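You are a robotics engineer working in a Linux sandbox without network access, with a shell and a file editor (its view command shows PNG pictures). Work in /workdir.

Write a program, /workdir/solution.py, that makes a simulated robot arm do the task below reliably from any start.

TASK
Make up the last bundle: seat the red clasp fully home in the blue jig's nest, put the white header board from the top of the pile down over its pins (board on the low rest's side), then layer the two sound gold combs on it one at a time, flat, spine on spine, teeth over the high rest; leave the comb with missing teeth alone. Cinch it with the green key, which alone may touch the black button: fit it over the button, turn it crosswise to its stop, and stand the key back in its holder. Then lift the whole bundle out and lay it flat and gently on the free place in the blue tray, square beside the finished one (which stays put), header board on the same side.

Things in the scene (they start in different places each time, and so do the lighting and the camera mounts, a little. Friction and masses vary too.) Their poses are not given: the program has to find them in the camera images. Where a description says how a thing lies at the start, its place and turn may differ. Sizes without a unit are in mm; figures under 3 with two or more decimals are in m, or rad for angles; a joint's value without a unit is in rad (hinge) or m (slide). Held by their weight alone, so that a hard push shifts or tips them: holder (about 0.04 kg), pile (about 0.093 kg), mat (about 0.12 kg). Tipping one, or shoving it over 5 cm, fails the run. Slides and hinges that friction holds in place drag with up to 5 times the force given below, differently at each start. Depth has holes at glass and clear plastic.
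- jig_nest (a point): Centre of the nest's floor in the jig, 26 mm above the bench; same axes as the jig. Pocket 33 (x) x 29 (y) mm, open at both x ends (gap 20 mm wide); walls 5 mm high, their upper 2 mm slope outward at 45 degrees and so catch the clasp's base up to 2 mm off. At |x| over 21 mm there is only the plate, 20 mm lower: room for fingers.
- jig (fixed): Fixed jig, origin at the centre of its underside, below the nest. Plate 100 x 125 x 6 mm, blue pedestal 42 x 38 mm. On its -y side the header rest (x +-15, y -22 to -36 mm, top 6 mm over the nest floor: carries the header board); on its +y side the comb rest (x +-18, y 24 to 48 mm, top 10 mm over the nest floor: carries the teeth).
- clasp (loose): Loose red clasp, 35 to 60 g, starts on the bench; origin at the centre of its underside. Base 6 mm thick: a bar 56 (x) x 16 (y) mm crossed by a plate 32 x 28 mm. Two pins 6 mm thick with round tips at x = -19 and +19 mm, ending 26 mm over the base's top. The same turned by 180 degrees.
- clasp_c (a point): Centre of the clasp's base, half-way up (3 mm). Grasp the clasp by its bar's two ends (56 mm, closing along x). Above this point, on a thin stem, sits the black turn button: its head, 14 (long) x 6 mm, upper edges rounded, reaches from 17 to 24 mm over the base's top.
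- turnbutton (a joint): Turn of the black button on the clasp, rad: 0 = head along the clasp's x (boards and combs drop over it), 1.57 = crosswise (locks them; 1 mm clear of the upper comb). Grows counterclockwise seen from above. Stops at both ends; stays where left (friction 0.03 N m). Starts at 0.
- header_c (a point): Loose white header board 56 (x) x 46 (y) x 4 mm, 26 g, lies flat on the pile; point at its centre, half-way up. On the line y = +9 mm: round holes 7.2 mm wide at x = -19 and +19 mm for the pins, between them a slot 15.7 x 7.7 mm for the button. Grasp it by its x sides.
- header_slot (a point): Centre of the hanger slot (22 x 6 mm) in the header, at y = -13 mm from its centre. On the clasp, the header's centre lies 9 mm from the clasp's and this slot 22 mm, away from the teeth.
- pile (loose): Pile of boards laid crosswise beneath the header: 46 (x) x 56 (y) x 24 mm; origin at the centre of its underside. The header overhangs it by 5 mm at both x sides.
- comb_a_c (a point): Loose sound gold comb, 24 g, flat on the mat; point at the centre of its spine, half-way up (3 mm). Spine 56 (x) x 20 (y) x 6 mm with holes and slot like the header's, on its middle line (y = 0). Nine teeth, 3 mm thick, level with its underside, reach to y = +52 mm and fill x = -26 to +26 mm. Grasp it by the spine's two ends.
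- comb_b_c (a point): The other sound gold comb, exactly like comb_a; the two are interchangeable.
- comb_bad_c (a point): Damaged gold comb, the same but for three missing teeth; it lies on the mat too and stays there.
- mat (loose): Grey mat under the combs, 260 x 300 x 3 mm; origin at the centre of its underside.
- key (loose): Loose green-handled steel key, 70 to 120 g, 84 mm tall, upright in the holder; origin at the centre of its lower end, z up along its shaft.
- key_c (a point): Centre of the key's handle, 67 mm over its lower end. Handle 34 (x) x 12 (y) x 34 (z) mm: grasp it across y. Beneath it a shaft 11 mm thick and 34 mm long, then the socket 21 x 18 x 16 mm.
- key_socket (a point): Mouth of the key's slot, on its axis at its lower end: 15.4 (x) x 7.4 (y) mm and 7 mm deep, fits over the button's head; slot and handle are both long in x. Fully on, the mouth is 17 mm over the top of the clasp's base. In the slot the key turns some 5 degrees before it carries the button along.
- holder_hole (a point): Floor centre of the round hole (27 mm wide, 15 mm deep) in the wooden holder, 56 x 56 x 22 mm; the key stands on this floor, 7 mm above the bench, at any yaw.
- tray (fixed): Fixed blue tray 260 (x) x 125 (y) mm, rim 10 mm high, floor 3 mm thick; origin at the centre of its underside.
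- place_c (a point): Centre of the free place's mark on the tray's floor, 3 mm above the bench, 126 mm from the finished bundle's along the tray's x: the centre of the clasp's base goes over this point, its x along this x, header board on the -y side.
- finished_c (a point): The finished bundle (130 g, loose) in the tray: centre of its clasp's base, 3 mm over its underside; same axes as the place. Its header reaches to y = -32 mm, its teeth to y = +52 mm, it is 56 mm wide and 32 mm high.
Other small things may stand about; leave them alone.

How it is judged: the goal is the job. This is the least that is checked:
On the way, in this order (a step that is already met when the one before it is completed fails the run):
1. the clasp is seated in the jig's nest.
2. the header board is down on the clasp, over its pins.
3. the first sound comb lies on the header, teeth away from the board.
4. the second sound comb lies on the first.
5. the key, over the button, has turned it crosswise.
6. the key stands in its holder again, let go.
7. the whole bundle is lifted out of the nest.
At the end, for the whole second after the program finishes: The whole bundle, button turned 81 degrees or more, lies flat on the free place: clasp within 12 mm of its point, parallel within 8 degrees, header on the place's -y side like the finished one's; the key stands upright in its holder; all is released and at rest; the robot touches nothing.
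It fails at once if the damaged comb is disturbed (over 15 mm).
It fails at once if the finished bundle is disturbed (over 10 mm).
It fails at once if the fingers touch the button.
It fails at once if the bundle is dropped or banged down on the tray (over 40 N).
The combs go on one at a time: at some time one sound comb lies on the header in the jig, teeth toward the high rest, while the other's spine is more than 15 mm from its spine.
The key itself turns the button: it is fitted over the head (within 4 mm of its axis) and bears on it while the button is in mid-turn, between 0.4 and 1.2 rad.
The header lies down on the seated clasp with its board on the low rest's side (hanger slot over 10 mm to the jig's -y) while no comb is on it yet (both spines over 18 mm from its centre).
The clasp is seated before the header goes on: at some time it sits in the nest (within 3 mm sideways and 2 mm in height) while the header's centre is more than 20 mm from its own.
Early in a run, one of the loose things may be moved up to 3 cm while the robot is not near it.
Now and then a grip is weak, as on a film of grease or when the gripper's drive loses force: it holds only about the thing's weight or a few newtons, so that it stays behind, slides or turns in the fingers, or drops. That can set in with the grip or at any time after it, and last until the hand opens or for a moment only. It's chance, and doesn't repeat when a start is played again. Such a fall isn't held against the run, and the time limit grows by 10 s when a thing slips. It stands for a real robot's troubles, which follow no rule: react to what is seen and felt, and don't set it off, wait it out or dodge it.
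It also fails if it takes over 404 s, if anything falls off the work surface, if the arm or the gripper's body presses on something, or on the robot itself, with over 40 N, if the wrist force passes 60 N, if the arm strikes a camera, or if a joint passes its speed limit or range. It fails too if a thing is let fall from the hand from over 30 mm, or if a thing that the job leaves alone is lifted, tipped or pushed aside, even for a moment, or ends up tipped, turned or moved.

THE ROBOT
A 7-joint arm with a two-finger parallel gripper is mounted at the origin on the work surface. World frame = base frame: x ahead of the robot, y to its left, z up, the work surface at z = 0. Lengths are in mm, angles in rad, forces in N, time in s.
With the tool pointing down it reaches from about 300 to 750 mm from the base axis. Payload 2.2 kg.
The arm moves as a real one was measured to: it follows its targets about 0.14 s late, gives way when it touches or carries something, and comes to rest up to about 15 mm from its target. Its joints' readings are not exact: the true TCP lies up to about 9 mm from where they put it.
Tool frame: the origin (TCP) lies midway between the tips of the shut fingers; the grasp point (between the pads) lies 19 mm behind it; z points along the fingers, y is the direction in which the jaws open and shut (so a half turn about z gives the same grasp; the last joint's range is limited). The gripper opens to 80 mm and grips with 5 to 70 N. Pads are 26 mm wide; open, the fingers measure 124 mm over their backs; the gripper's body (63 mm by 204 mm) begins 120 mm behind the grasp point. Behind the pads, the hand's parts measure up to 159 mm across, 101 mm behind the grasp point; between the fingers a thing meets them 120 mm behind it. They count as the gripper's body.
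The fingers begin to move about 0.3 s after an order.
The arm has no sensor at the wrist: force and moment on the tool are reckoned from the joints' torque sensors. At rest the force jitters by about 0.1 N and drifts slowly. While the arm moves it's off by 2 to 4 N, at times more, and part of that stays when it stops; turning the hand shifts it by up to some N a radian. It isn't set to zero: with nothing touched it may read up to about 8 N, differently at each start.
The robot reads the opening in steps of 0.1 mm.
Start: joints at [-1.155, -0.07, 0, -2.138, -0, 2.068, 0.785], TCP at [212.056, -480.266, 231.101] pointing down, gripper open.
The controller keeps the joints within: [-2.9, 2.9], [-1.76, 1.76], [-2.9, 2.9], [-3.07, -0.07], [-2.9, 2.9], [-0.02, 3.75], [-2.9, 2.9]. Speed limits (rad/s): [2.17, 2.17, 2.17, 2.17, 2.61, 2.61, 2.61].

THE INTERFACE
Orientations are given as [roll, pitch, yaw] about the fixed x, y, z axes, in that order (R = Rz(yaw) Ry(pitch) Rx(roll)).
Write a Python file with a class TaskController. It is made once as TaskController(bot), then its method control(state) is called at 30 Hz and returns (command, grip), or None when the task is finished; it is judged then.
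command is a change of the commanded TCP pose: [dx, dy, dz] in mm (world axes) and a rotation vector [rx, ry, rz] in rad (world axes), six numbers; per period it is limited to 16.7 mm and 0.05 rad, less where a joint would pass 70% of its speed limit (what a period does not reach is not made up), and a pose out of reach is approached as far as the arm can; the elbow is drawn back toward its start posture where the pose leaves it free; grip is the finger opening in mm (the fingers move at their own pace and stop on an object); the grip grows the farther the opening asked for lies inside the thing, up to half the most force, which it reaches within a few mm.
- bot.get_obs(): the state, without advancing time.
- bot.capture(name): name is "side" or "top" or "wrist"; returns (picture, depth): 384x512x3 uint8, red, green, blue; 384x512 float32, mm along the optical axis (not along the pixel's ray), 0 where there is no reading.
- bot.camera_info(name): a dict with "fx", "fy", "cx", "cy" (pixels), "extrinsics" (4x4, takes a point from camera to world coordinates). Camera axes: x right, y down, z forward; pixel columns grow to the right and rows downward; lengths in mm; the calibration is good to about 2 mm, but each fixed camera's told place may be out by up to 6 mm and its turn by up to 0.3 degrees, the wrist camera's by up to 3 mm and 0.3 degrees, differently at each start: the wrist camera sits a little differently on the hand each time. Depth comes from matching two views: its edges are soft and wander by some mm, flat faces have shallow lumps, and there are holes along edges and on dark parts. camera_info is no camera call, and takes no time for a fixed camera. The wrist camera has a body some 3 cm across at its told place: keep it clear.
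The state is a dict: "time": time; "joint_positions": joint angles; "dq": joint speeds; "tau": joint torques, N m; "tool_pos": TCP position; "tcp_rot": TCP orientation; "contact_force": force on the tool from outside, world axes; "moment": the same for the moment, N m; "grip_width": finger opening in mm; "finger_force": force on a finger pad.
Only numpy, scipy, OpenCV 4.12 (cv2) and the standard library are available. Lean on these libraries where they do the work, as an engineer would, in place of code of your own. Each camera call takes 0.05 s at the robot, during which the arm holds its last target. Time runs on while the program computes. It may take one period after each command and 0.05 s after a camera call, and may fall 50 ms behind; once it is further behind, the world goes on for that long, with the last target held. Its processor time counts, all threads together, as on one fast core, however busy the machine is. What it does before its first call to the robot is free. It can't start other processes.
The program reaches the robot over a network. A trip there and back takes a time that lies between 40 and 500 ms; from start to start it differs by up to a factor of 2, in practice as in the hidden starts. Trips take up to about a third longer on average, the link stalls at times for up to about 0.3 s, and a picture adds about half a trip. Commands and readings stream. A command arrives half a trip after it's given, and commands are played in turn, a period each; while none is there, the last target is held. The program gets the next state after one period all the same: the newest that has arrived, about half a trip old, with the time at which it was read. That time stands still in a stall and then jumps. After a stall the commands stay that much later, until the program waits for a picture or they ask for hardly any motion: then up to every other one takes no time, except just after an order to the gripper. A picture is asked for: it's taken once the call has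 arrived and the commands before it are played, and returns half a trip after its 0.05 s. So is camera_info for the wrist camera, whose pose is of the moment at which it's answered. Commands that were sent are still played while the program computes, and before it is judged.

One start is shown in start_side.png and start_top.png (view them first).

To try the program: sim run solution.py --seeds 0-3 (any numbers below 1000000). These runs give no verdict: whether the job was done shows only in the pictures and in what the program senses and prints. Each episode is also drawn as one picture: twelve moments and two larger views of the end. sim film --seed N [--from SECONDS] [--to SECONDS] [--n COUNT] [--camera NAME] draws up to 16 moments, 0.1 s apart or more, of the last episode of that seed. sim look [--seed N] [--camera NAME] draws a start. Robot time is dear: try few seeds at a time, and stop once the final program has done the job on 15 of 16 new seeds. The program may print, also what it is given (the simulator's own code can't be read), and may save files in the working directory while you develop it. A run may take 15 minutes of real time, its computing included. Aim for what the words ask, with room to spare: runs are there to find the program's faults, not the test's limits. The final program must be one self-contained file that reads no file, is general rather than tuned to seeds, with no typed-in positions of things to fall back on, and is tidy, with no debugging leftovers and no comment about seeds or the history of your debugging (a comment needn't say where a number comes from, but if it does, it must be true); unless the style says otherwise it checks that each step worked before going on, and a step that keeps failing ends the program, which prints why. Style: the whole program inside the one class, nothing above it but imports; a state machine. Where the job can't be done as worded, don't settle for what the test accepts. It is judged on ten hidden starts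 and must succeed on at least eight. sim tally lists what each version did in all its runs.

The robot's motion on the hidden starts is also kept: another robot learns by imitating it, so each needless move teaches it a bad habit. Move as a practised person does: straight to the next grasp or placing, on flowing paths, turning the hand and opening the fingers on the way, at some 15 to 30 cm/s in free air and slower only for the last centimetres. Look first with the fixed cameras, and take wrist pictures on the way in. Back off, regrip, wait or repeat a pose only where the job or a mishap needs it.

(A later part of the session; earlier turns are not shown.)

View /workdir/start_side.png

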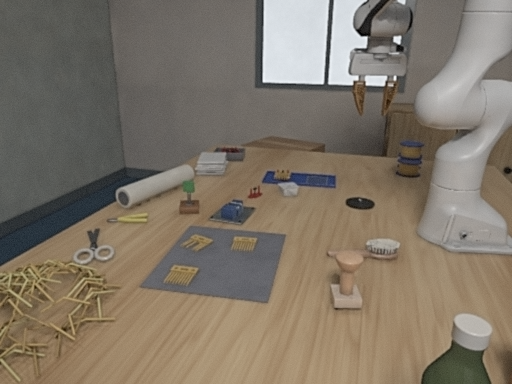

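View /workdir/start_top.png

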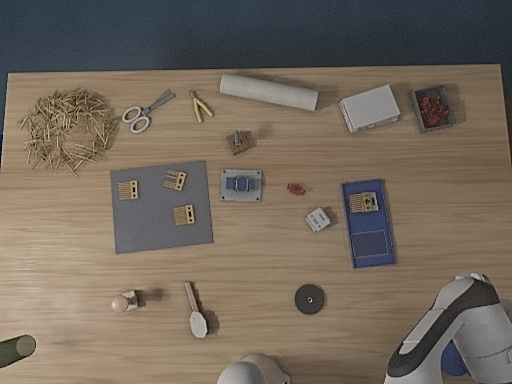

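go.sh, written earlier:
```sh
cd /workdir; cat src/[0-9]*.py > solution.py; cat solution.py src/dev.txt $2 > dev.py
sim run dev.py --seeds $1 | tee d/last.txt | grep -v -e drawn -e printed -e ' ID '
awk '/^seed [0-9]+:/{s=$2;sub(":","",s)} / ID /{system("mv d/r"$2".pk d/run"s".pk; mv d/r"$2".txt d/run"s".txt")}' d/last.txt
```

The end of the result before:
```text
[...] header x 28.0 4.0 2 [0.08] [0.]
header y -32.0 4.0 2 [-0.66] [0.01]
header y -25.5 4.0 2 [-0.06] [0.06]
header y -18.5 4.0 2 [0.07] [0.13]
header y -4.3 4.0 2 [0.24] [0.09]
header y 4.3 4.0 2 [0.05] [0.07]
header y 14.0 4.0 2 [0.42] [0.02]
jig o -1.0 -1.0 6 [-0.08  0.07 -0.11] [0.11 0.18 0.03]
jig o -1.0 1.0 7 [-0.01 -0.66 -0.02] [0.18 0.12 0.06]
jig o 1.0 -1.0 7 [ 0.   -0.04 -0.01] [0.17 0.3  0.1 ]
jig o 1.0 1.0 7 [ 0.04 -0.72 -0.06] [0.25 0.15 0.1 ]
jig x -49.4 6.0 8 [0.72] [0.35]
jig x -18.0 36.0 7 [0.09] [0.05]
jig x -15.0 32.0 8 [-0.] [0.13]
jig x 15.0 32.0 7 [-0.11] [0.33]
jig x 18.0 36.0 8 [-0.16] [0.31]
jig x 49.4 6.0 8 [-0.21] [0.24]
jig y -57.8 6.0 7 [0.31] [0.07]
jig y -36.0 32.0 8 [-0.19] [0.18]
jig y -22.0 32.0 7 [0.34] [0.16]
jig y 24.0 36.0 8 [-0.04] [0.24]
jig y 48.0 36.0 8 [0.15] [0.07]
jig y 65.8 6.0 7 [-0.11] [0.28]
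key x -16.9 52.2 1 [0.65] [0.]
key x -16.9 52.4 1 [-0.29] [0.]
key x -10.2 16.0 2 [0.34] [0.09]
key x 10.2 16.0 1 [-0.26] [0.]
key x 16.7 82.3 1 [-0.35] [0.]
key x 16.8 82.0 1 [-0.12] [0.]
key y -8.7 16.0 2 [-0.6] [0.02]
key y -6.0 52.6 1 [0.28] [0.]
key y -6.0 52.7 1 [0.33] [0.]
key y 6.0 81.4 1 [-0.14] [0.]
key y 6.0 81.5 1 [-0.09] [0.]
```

```bash
cd /workdir; sed -i 's/(-49.5, 57.5)/(-49.5, 56.8)/; s/box(-49.4, 49.4, -57.8, 65.8)/box(-49, 49, -57.5, 65.6)/; s/(board, 0, 4, white, "top")/(board, 1, 4, white, "outline")/' src/30_vision.py; sed -i 's/^import time/import time;np.random.seed(1)/' offsim.py; cat >> offsim.py <<'E'
plot(np.arange(len(L))/30,[('err',np.clip(L[:,3:6]-np.roll(L[:,:3],15,0),-6,6)),('cmd',L[:,6:9]),('trim',L[:,9:12]),('z',L[:,2])],'pics/a.png')
E
python3 offsim.py
```

View /workdir/pics/a.png

```text
clasp [0.84 0.54 0.18 0.13 0.18]
jig [2.36 0.79 3.57 2.25 0.35]
header [4.7  1.39 1.65 0.2  0.21]
jig [1.78 0.27 0.41 0.63 0.33]
first comb [5.23 3.89 3.55 2.92 2.86]
jig [2.91 3.35 3.04 0.24 0.45]
0.0027997536653876975
```

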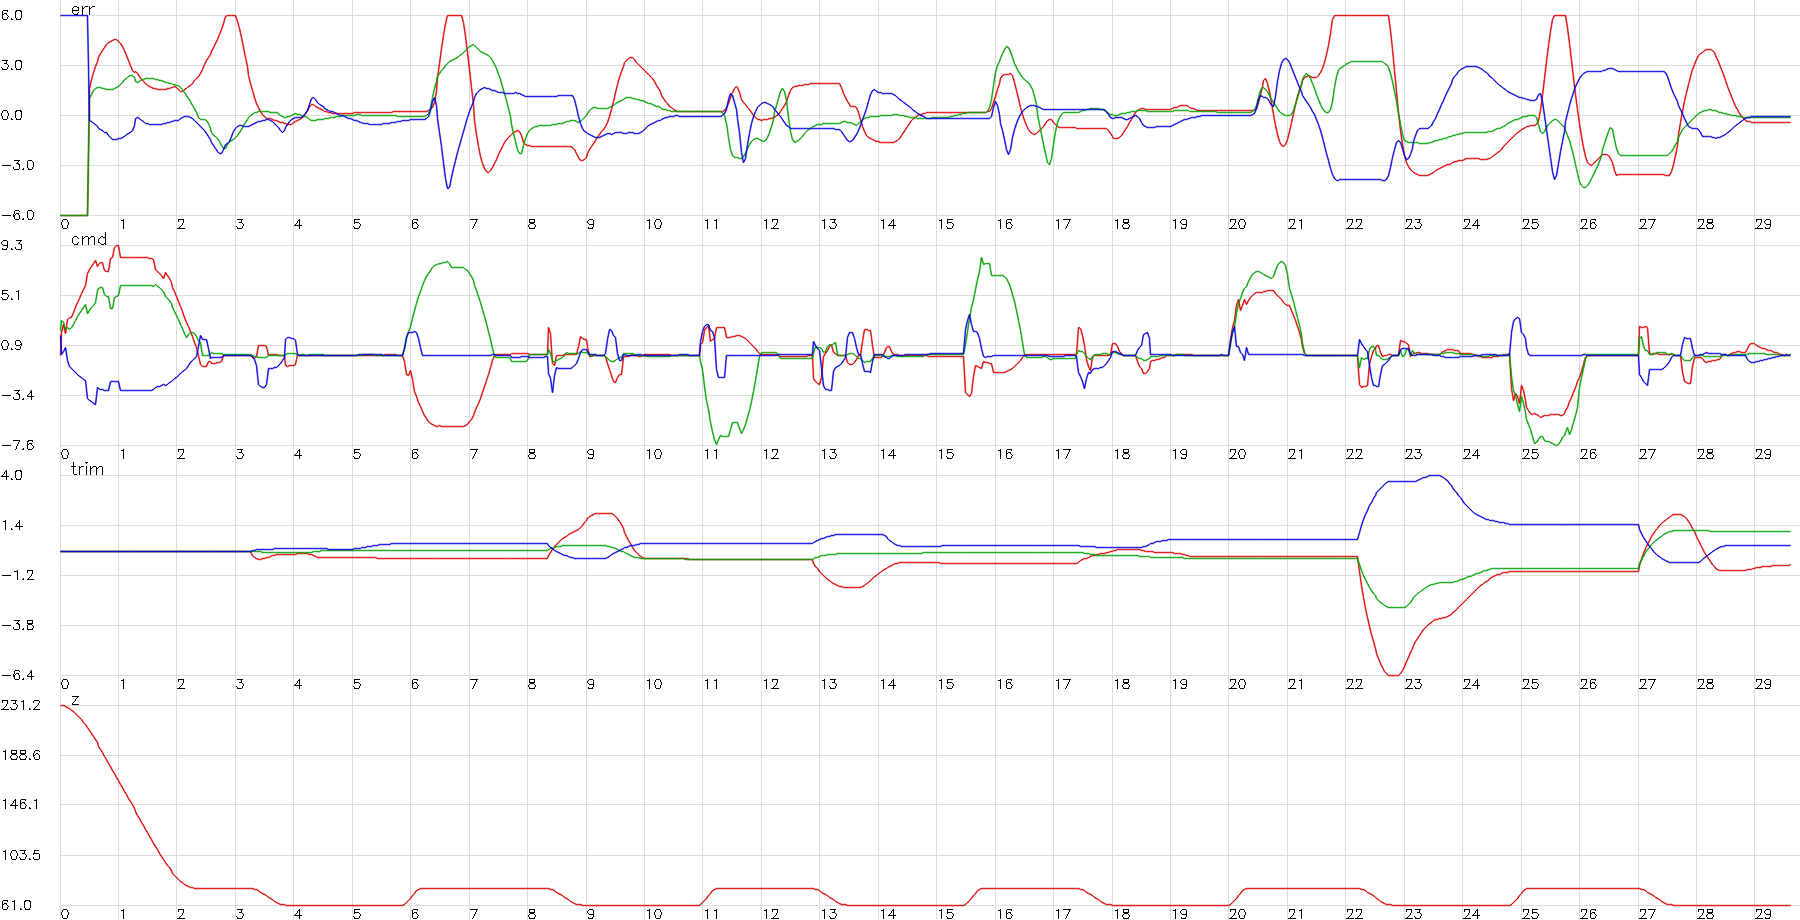

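```bash
cd /workdir; cat > ed.py <<'E'
import glob
def rep(a,b):
    n=0
    for f in glob.glob('/workdir/src/*'):
        s=open(f).read()
        if a in s:n+=s.count(a);open(f,'w').write(s.replace(a,b))
    assert n==1,(n,a)
def method(name,new):
    import re
    for f in glob.glob('/workdir/src/[0-9]*'):
        s=open(f).read();m=re.search(r'^    def %s\(.*?(?=^    (def |@|# --)|\Z)'%name,s,re.S|re.M)
        if m:open(f,'w').write(s[:m.start()]+(new.strip('\n')+'\n\n' if new else '')+s[m.end():]);return
    assert 0,name
E
python3 - <<'E'
from ed import *
rep('''        T, tcp, flange = self.kinematics(self.q_model)
        flange[:3] /= 1000
        give = np.linalg.inv(np.diag(self.JOINT_SPRING) + flange.T @ np.diag(self.HAND_SPRING) @ flange)
        load = self.FRICTION_BIAS + (self.SAG_FORCE + self.carried_weight()) * flange[2]
''','''        T, tcp, flange = self.kinematics(self.q_model)
        give, load = self.statics(flange)
''')
rep('''    def update_trim(self):''','''    def statics(self, flange):
        """The joints' compliance and their steady load, from the flange's Jacobian."""
        jacobian = np.vstack([flange[:3] / 1000, flange[3:]])
        give = np.linalg.inv(np.diag(self.JOINT_SPRING) + jacobian.T @ np.diag(self.HAND_SPRING) @ jacobian)
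        weight = self.SAG_FORCE + (0 if self.held is None else self.step.weight)
        return give, self.FRICTION_BIAS + weight * jacobian[2]

    def sync_model(self):
        """With the arm at rest and all commands played, restart the model and the aim from the readings."""
        hand, tcp, flange = self.kinematics(self.now["joint_positions"])
        give, load = self.statics(flange)
        q = self.now["joint_positions"] + np.linalg.lstsq(tcp, self.trim / 2, rcond=None)[0]
        self.sliding = np.clip((np.linalg.solve(give, self.q_command - q) - load) / self.FRICTION, -1, 1)
        self.q_model = self.q_command - give @ (load + self.FRICTION * self.sliding)
        self.goals.extend([self.kinematics(self.q_model)[0]] * self.goals.maxlen)
        self.trim = self.difference(self.goals[-1], hand)
        self.aim[:3] = hand[:3, 3]

    def update_trim(self):''')
method('carried_weight','')
rep('''        hand = self.read_hand(self.now)
        view =''','''        self.sync_model()
        hand = self.read_hand(self.now)
        view =''')
E
sed -i 's/yield from s.pause(.9)/yield from s.pause(.9);s.sync_model()/' offsim.py; python3 offsim.py; bash go.sh 0; cat d/run0.txt; ls -t pics | head -1
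```

```text
clasp [1.02 0.46 0.26 0.31 0.2 ]
jig [2.36 0.78 1.13 1.16 0.69]
header [4.64 0.23 0.18 0.26 0.32]
jig [1.49 0.36 0.67 0.75 0.56]
first comb [7.49 1.89 0.95 0.94 1.08]
jig [2.59 0.9  0.12 0.81 0.43]
0.0026654826628195274
seed 0: ran (34.05 s, 1.51 s of it while the program computed)
  peaks (forces smoothed over 0.04 s; joint_speed as a share of its limit): {'wrist_N': 9.37, 'joint_speed': 0.43}
    header: it stopped 2 mm short of its seat; trying again.
    Traceback (most recent call last):
      File "/workdir/dev.py", line 858, in control
        try:r=super().control(st)
              ~~~~~~~~~~~~~~~^^^^
      File "/workdir/dev.py", line 99, in control
        next(self.activity)
        ~~~~^^^^^^^^^^^^^^^
      File "/workdir/dev.py", line 235, in state_carry
        yield from self.travel(self.placing_aim() + (step.hover - step.seat) * self.UP)
                               ~~~~~~~~~~~~~~~~^^
      File "/workdir/dev.py", line 228, in placing_aim
        yaw = min(self.placing_yaws(target, grip_yaw), key=lambda y: abs(y - self.aim[3]))
    ValueError: min() iterable argument is empty
1 run
0.0 == clasp survey w 80.5
0.2 == clasp approach w 80.5
4.6    fit 1 clasp 0.69 [ 633.5 -184.6    5.5    0.     0.    84.3] d [2.4 1.4 5.5 0.  0.  0.1] inhand [-5.5 10.5 49.4] dq 0.032
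4.6 == clasp grasp w 74.0
7.0    lower [-1.6 -1.  27.7 -0.1 -0.1  0. ] [-0.5  0.   3.6 -0.1 -0.  -0.1] over lowest 3.6 dF [-2.1  3.8  2.7] trim [-0.3 -0.7 -0.3] lag 0.52
7.7 == clasp carry w 73.8
10.2    fit 2 jig 0.98 [428.7  73.1   0.9  -0.   -0.1 -16.7] d [ 1.1 -0.5  0.9 -0.1 -0.1  1.3] inhand [-5.8 -2.  53.6] dq 0.028
10.2    fit 2 clasp 0.80 [431.   77.9  53.   -0.3   0.1 165. ] d [-1.1 -0.  -0.2  0.2 -0.1  1.3] inhand [-0.3 -1.1  1.5] dq 0.028
10.2 == clasp insert w 52.2
12.3    lower [ 0.1  0.4 12.3 -0.  -0.2  0.4] [-0.5  1.2  3.7  0.  -0.3  0.1] over lowest 3.7 dF [-0.9  0.8  9.5] trim [-0.5  0.8 -0.1] lag 0.54
12.3 == clasp release w 52.3
12.8 == header approach w 52.2
15.0    fit 3 header 0.94 [466.5 -85.4  25.6  -0.1   0.   10.6] d [ 0.3  0.1  1.6 -0.1 -0.  -0.8] inhand [-2.5 -3.1 31.8] dq 0.010
15.0 == header grasp w 70.0
16.6 == header carry w 69.6
18.8    fit 4 jig 0.97 [429.8  71.8   1.1   0.   -0.  -16.9] d [ 0.1 -1.   0.2  0.1  0.  -0.2] inhand [ 0.5  0.8 72.5] dq 0.003
18.8    fit 4 header 0.85 [428.8  72.   76.1  -0.9   0.1 -16.3] d [-0.6 -1.2  0.  -0.8  0.4  0.3] inhand [ 0.6 -0.2 -2.6] dq 0.003
18.8 == header insert w 52.6
22.5    lower [-0.6 -0.1 -0.9  0.  -0.1 -0. ] [-0.   2.3  5.7  0.1 -0.1  0.1] over lowest 5.7 dF [-2.4  0.6  5.2] trim [0.8 0.7 0.8] lag 0.55
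22.5 == header carry w 52.6
24.1    fit 5 jig 0.98 [429.1  74.    0.7   0.   -0.1 -16.5] d [-0.7  2.2 -0.4  0.  -0.1  0.4] inhand [-0.9 -4.9 77.9] dq 0.004
24.1    fit 5 header 0.88 [433.5  72.6  81.1  -0.4   0.  -17.1] d [-0.1 -0.2 -0.2 -0.4  0.1 -0.2] inhand [ 0.4 -0.3 -2.4] dq 0.004
24.1 == header insert w 52.6
27.2    lower [ 0.3 -0.1 11.  -0.  -0.1 -0.1] [ 0.2  0.3  5.7  0.  -0.2 -0. ] over lowest 5.7 dF [-2.4 -1.   5.9] trim [0.4 0.3 0.4] lag 0.55
27.2 == header release w 52.8
27.7 == first comb approach w 52.8
30.4    fit 6 comb 1.00 [583.4 268.8   5.8   0.    0.  176.7] d [ 0.2  0.7  2.8 -0.   0.  -0.6] inhand [-11.8  -0.2  48.2] dq 0.006
30.4 == first comb grasp w 70.0
32.3 == first comb carry w 65.2
mount [  76.1   -8.3 -183.3]
film_6_0.png
```

```bash
cd /workdir; cat > vt2.py <<'E'
from u import *
import os,sys
os.system('cat src/[0-9]*.py > solution.py')
from solution import TaskController as TC
C=TC.__new__(TC);C.models=C.build_models()
s=open('vt.py').read();exec(s[s.index('def overlay'):])
def load(n): return pickle.load(open(f'd/run{n}.pk','rb'))
E
cat > show.py <<'E'
from vt2 import *
D=load(sys.argv[1]);ims=[]
sel=[int(x) for x in sys.argv[2].split(',')] if len(sys.argv)>2 else range(1,len(D['V']))
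for i in sel:
    v=C.make_view(*D['V'][i]);im=overlay(v,[(f[1],f[3]) for f in D['F'] if f[0]==i],int(sys.argv[3]) if len(sys.argv)>3 else 125,640 if len(sel)<7 else 480,(265,215));cv2.putText(im,str(i),(5,25),0,.8,(0,0,255),2);ims.append(im)
grid(ims,3 if len(sel)<7 else 4,'pics/a.png')
E
cat > tr.py <<'E'
from vt2 import *
D=load(sys.argv[1]);L=D['L'];t=np.array([x[0]['time'] for x in L]);m=(t>float(sys.argv[2]))&(t<float(sys.argv[3]))
aim=np.array([x[1] for x in L]);g=lambda k:np.array([x[0][k] for x in L])
ad=np.stack([np.interp(t-.52,t+np.arange(len(t))*1e-6,aim[:,j]) for j in range(5)],1)
e=np.array([C.difference(TT(x[0]),C.hand_pose(a)) for x,a in zip(L,ad)])
plot(t[m],[(n,y[m]) for n,y in [('err',np.clip(e[:,:3],-5,5)),('rot',np.clip(e[:,3:]*57.3,-4,4)),('z',np.c_[aim[:,2],g('tool_pos')[:,2]]),('trim',np.array([x[2][:3] for x in L])),('cmd',np.array([x[3][0][:3] for x in L])),('F',g('contact_force')),('M',g('moment')[:,2]*10),('grip',np.c_[g('grip_width'),g('finger_force')])]],'pics/b.png',H=210)
E
python3 show.py 0; python3 tr.py 0 2 34
```

View /workdir/pics/a.png

View /workdir/pics/b.png

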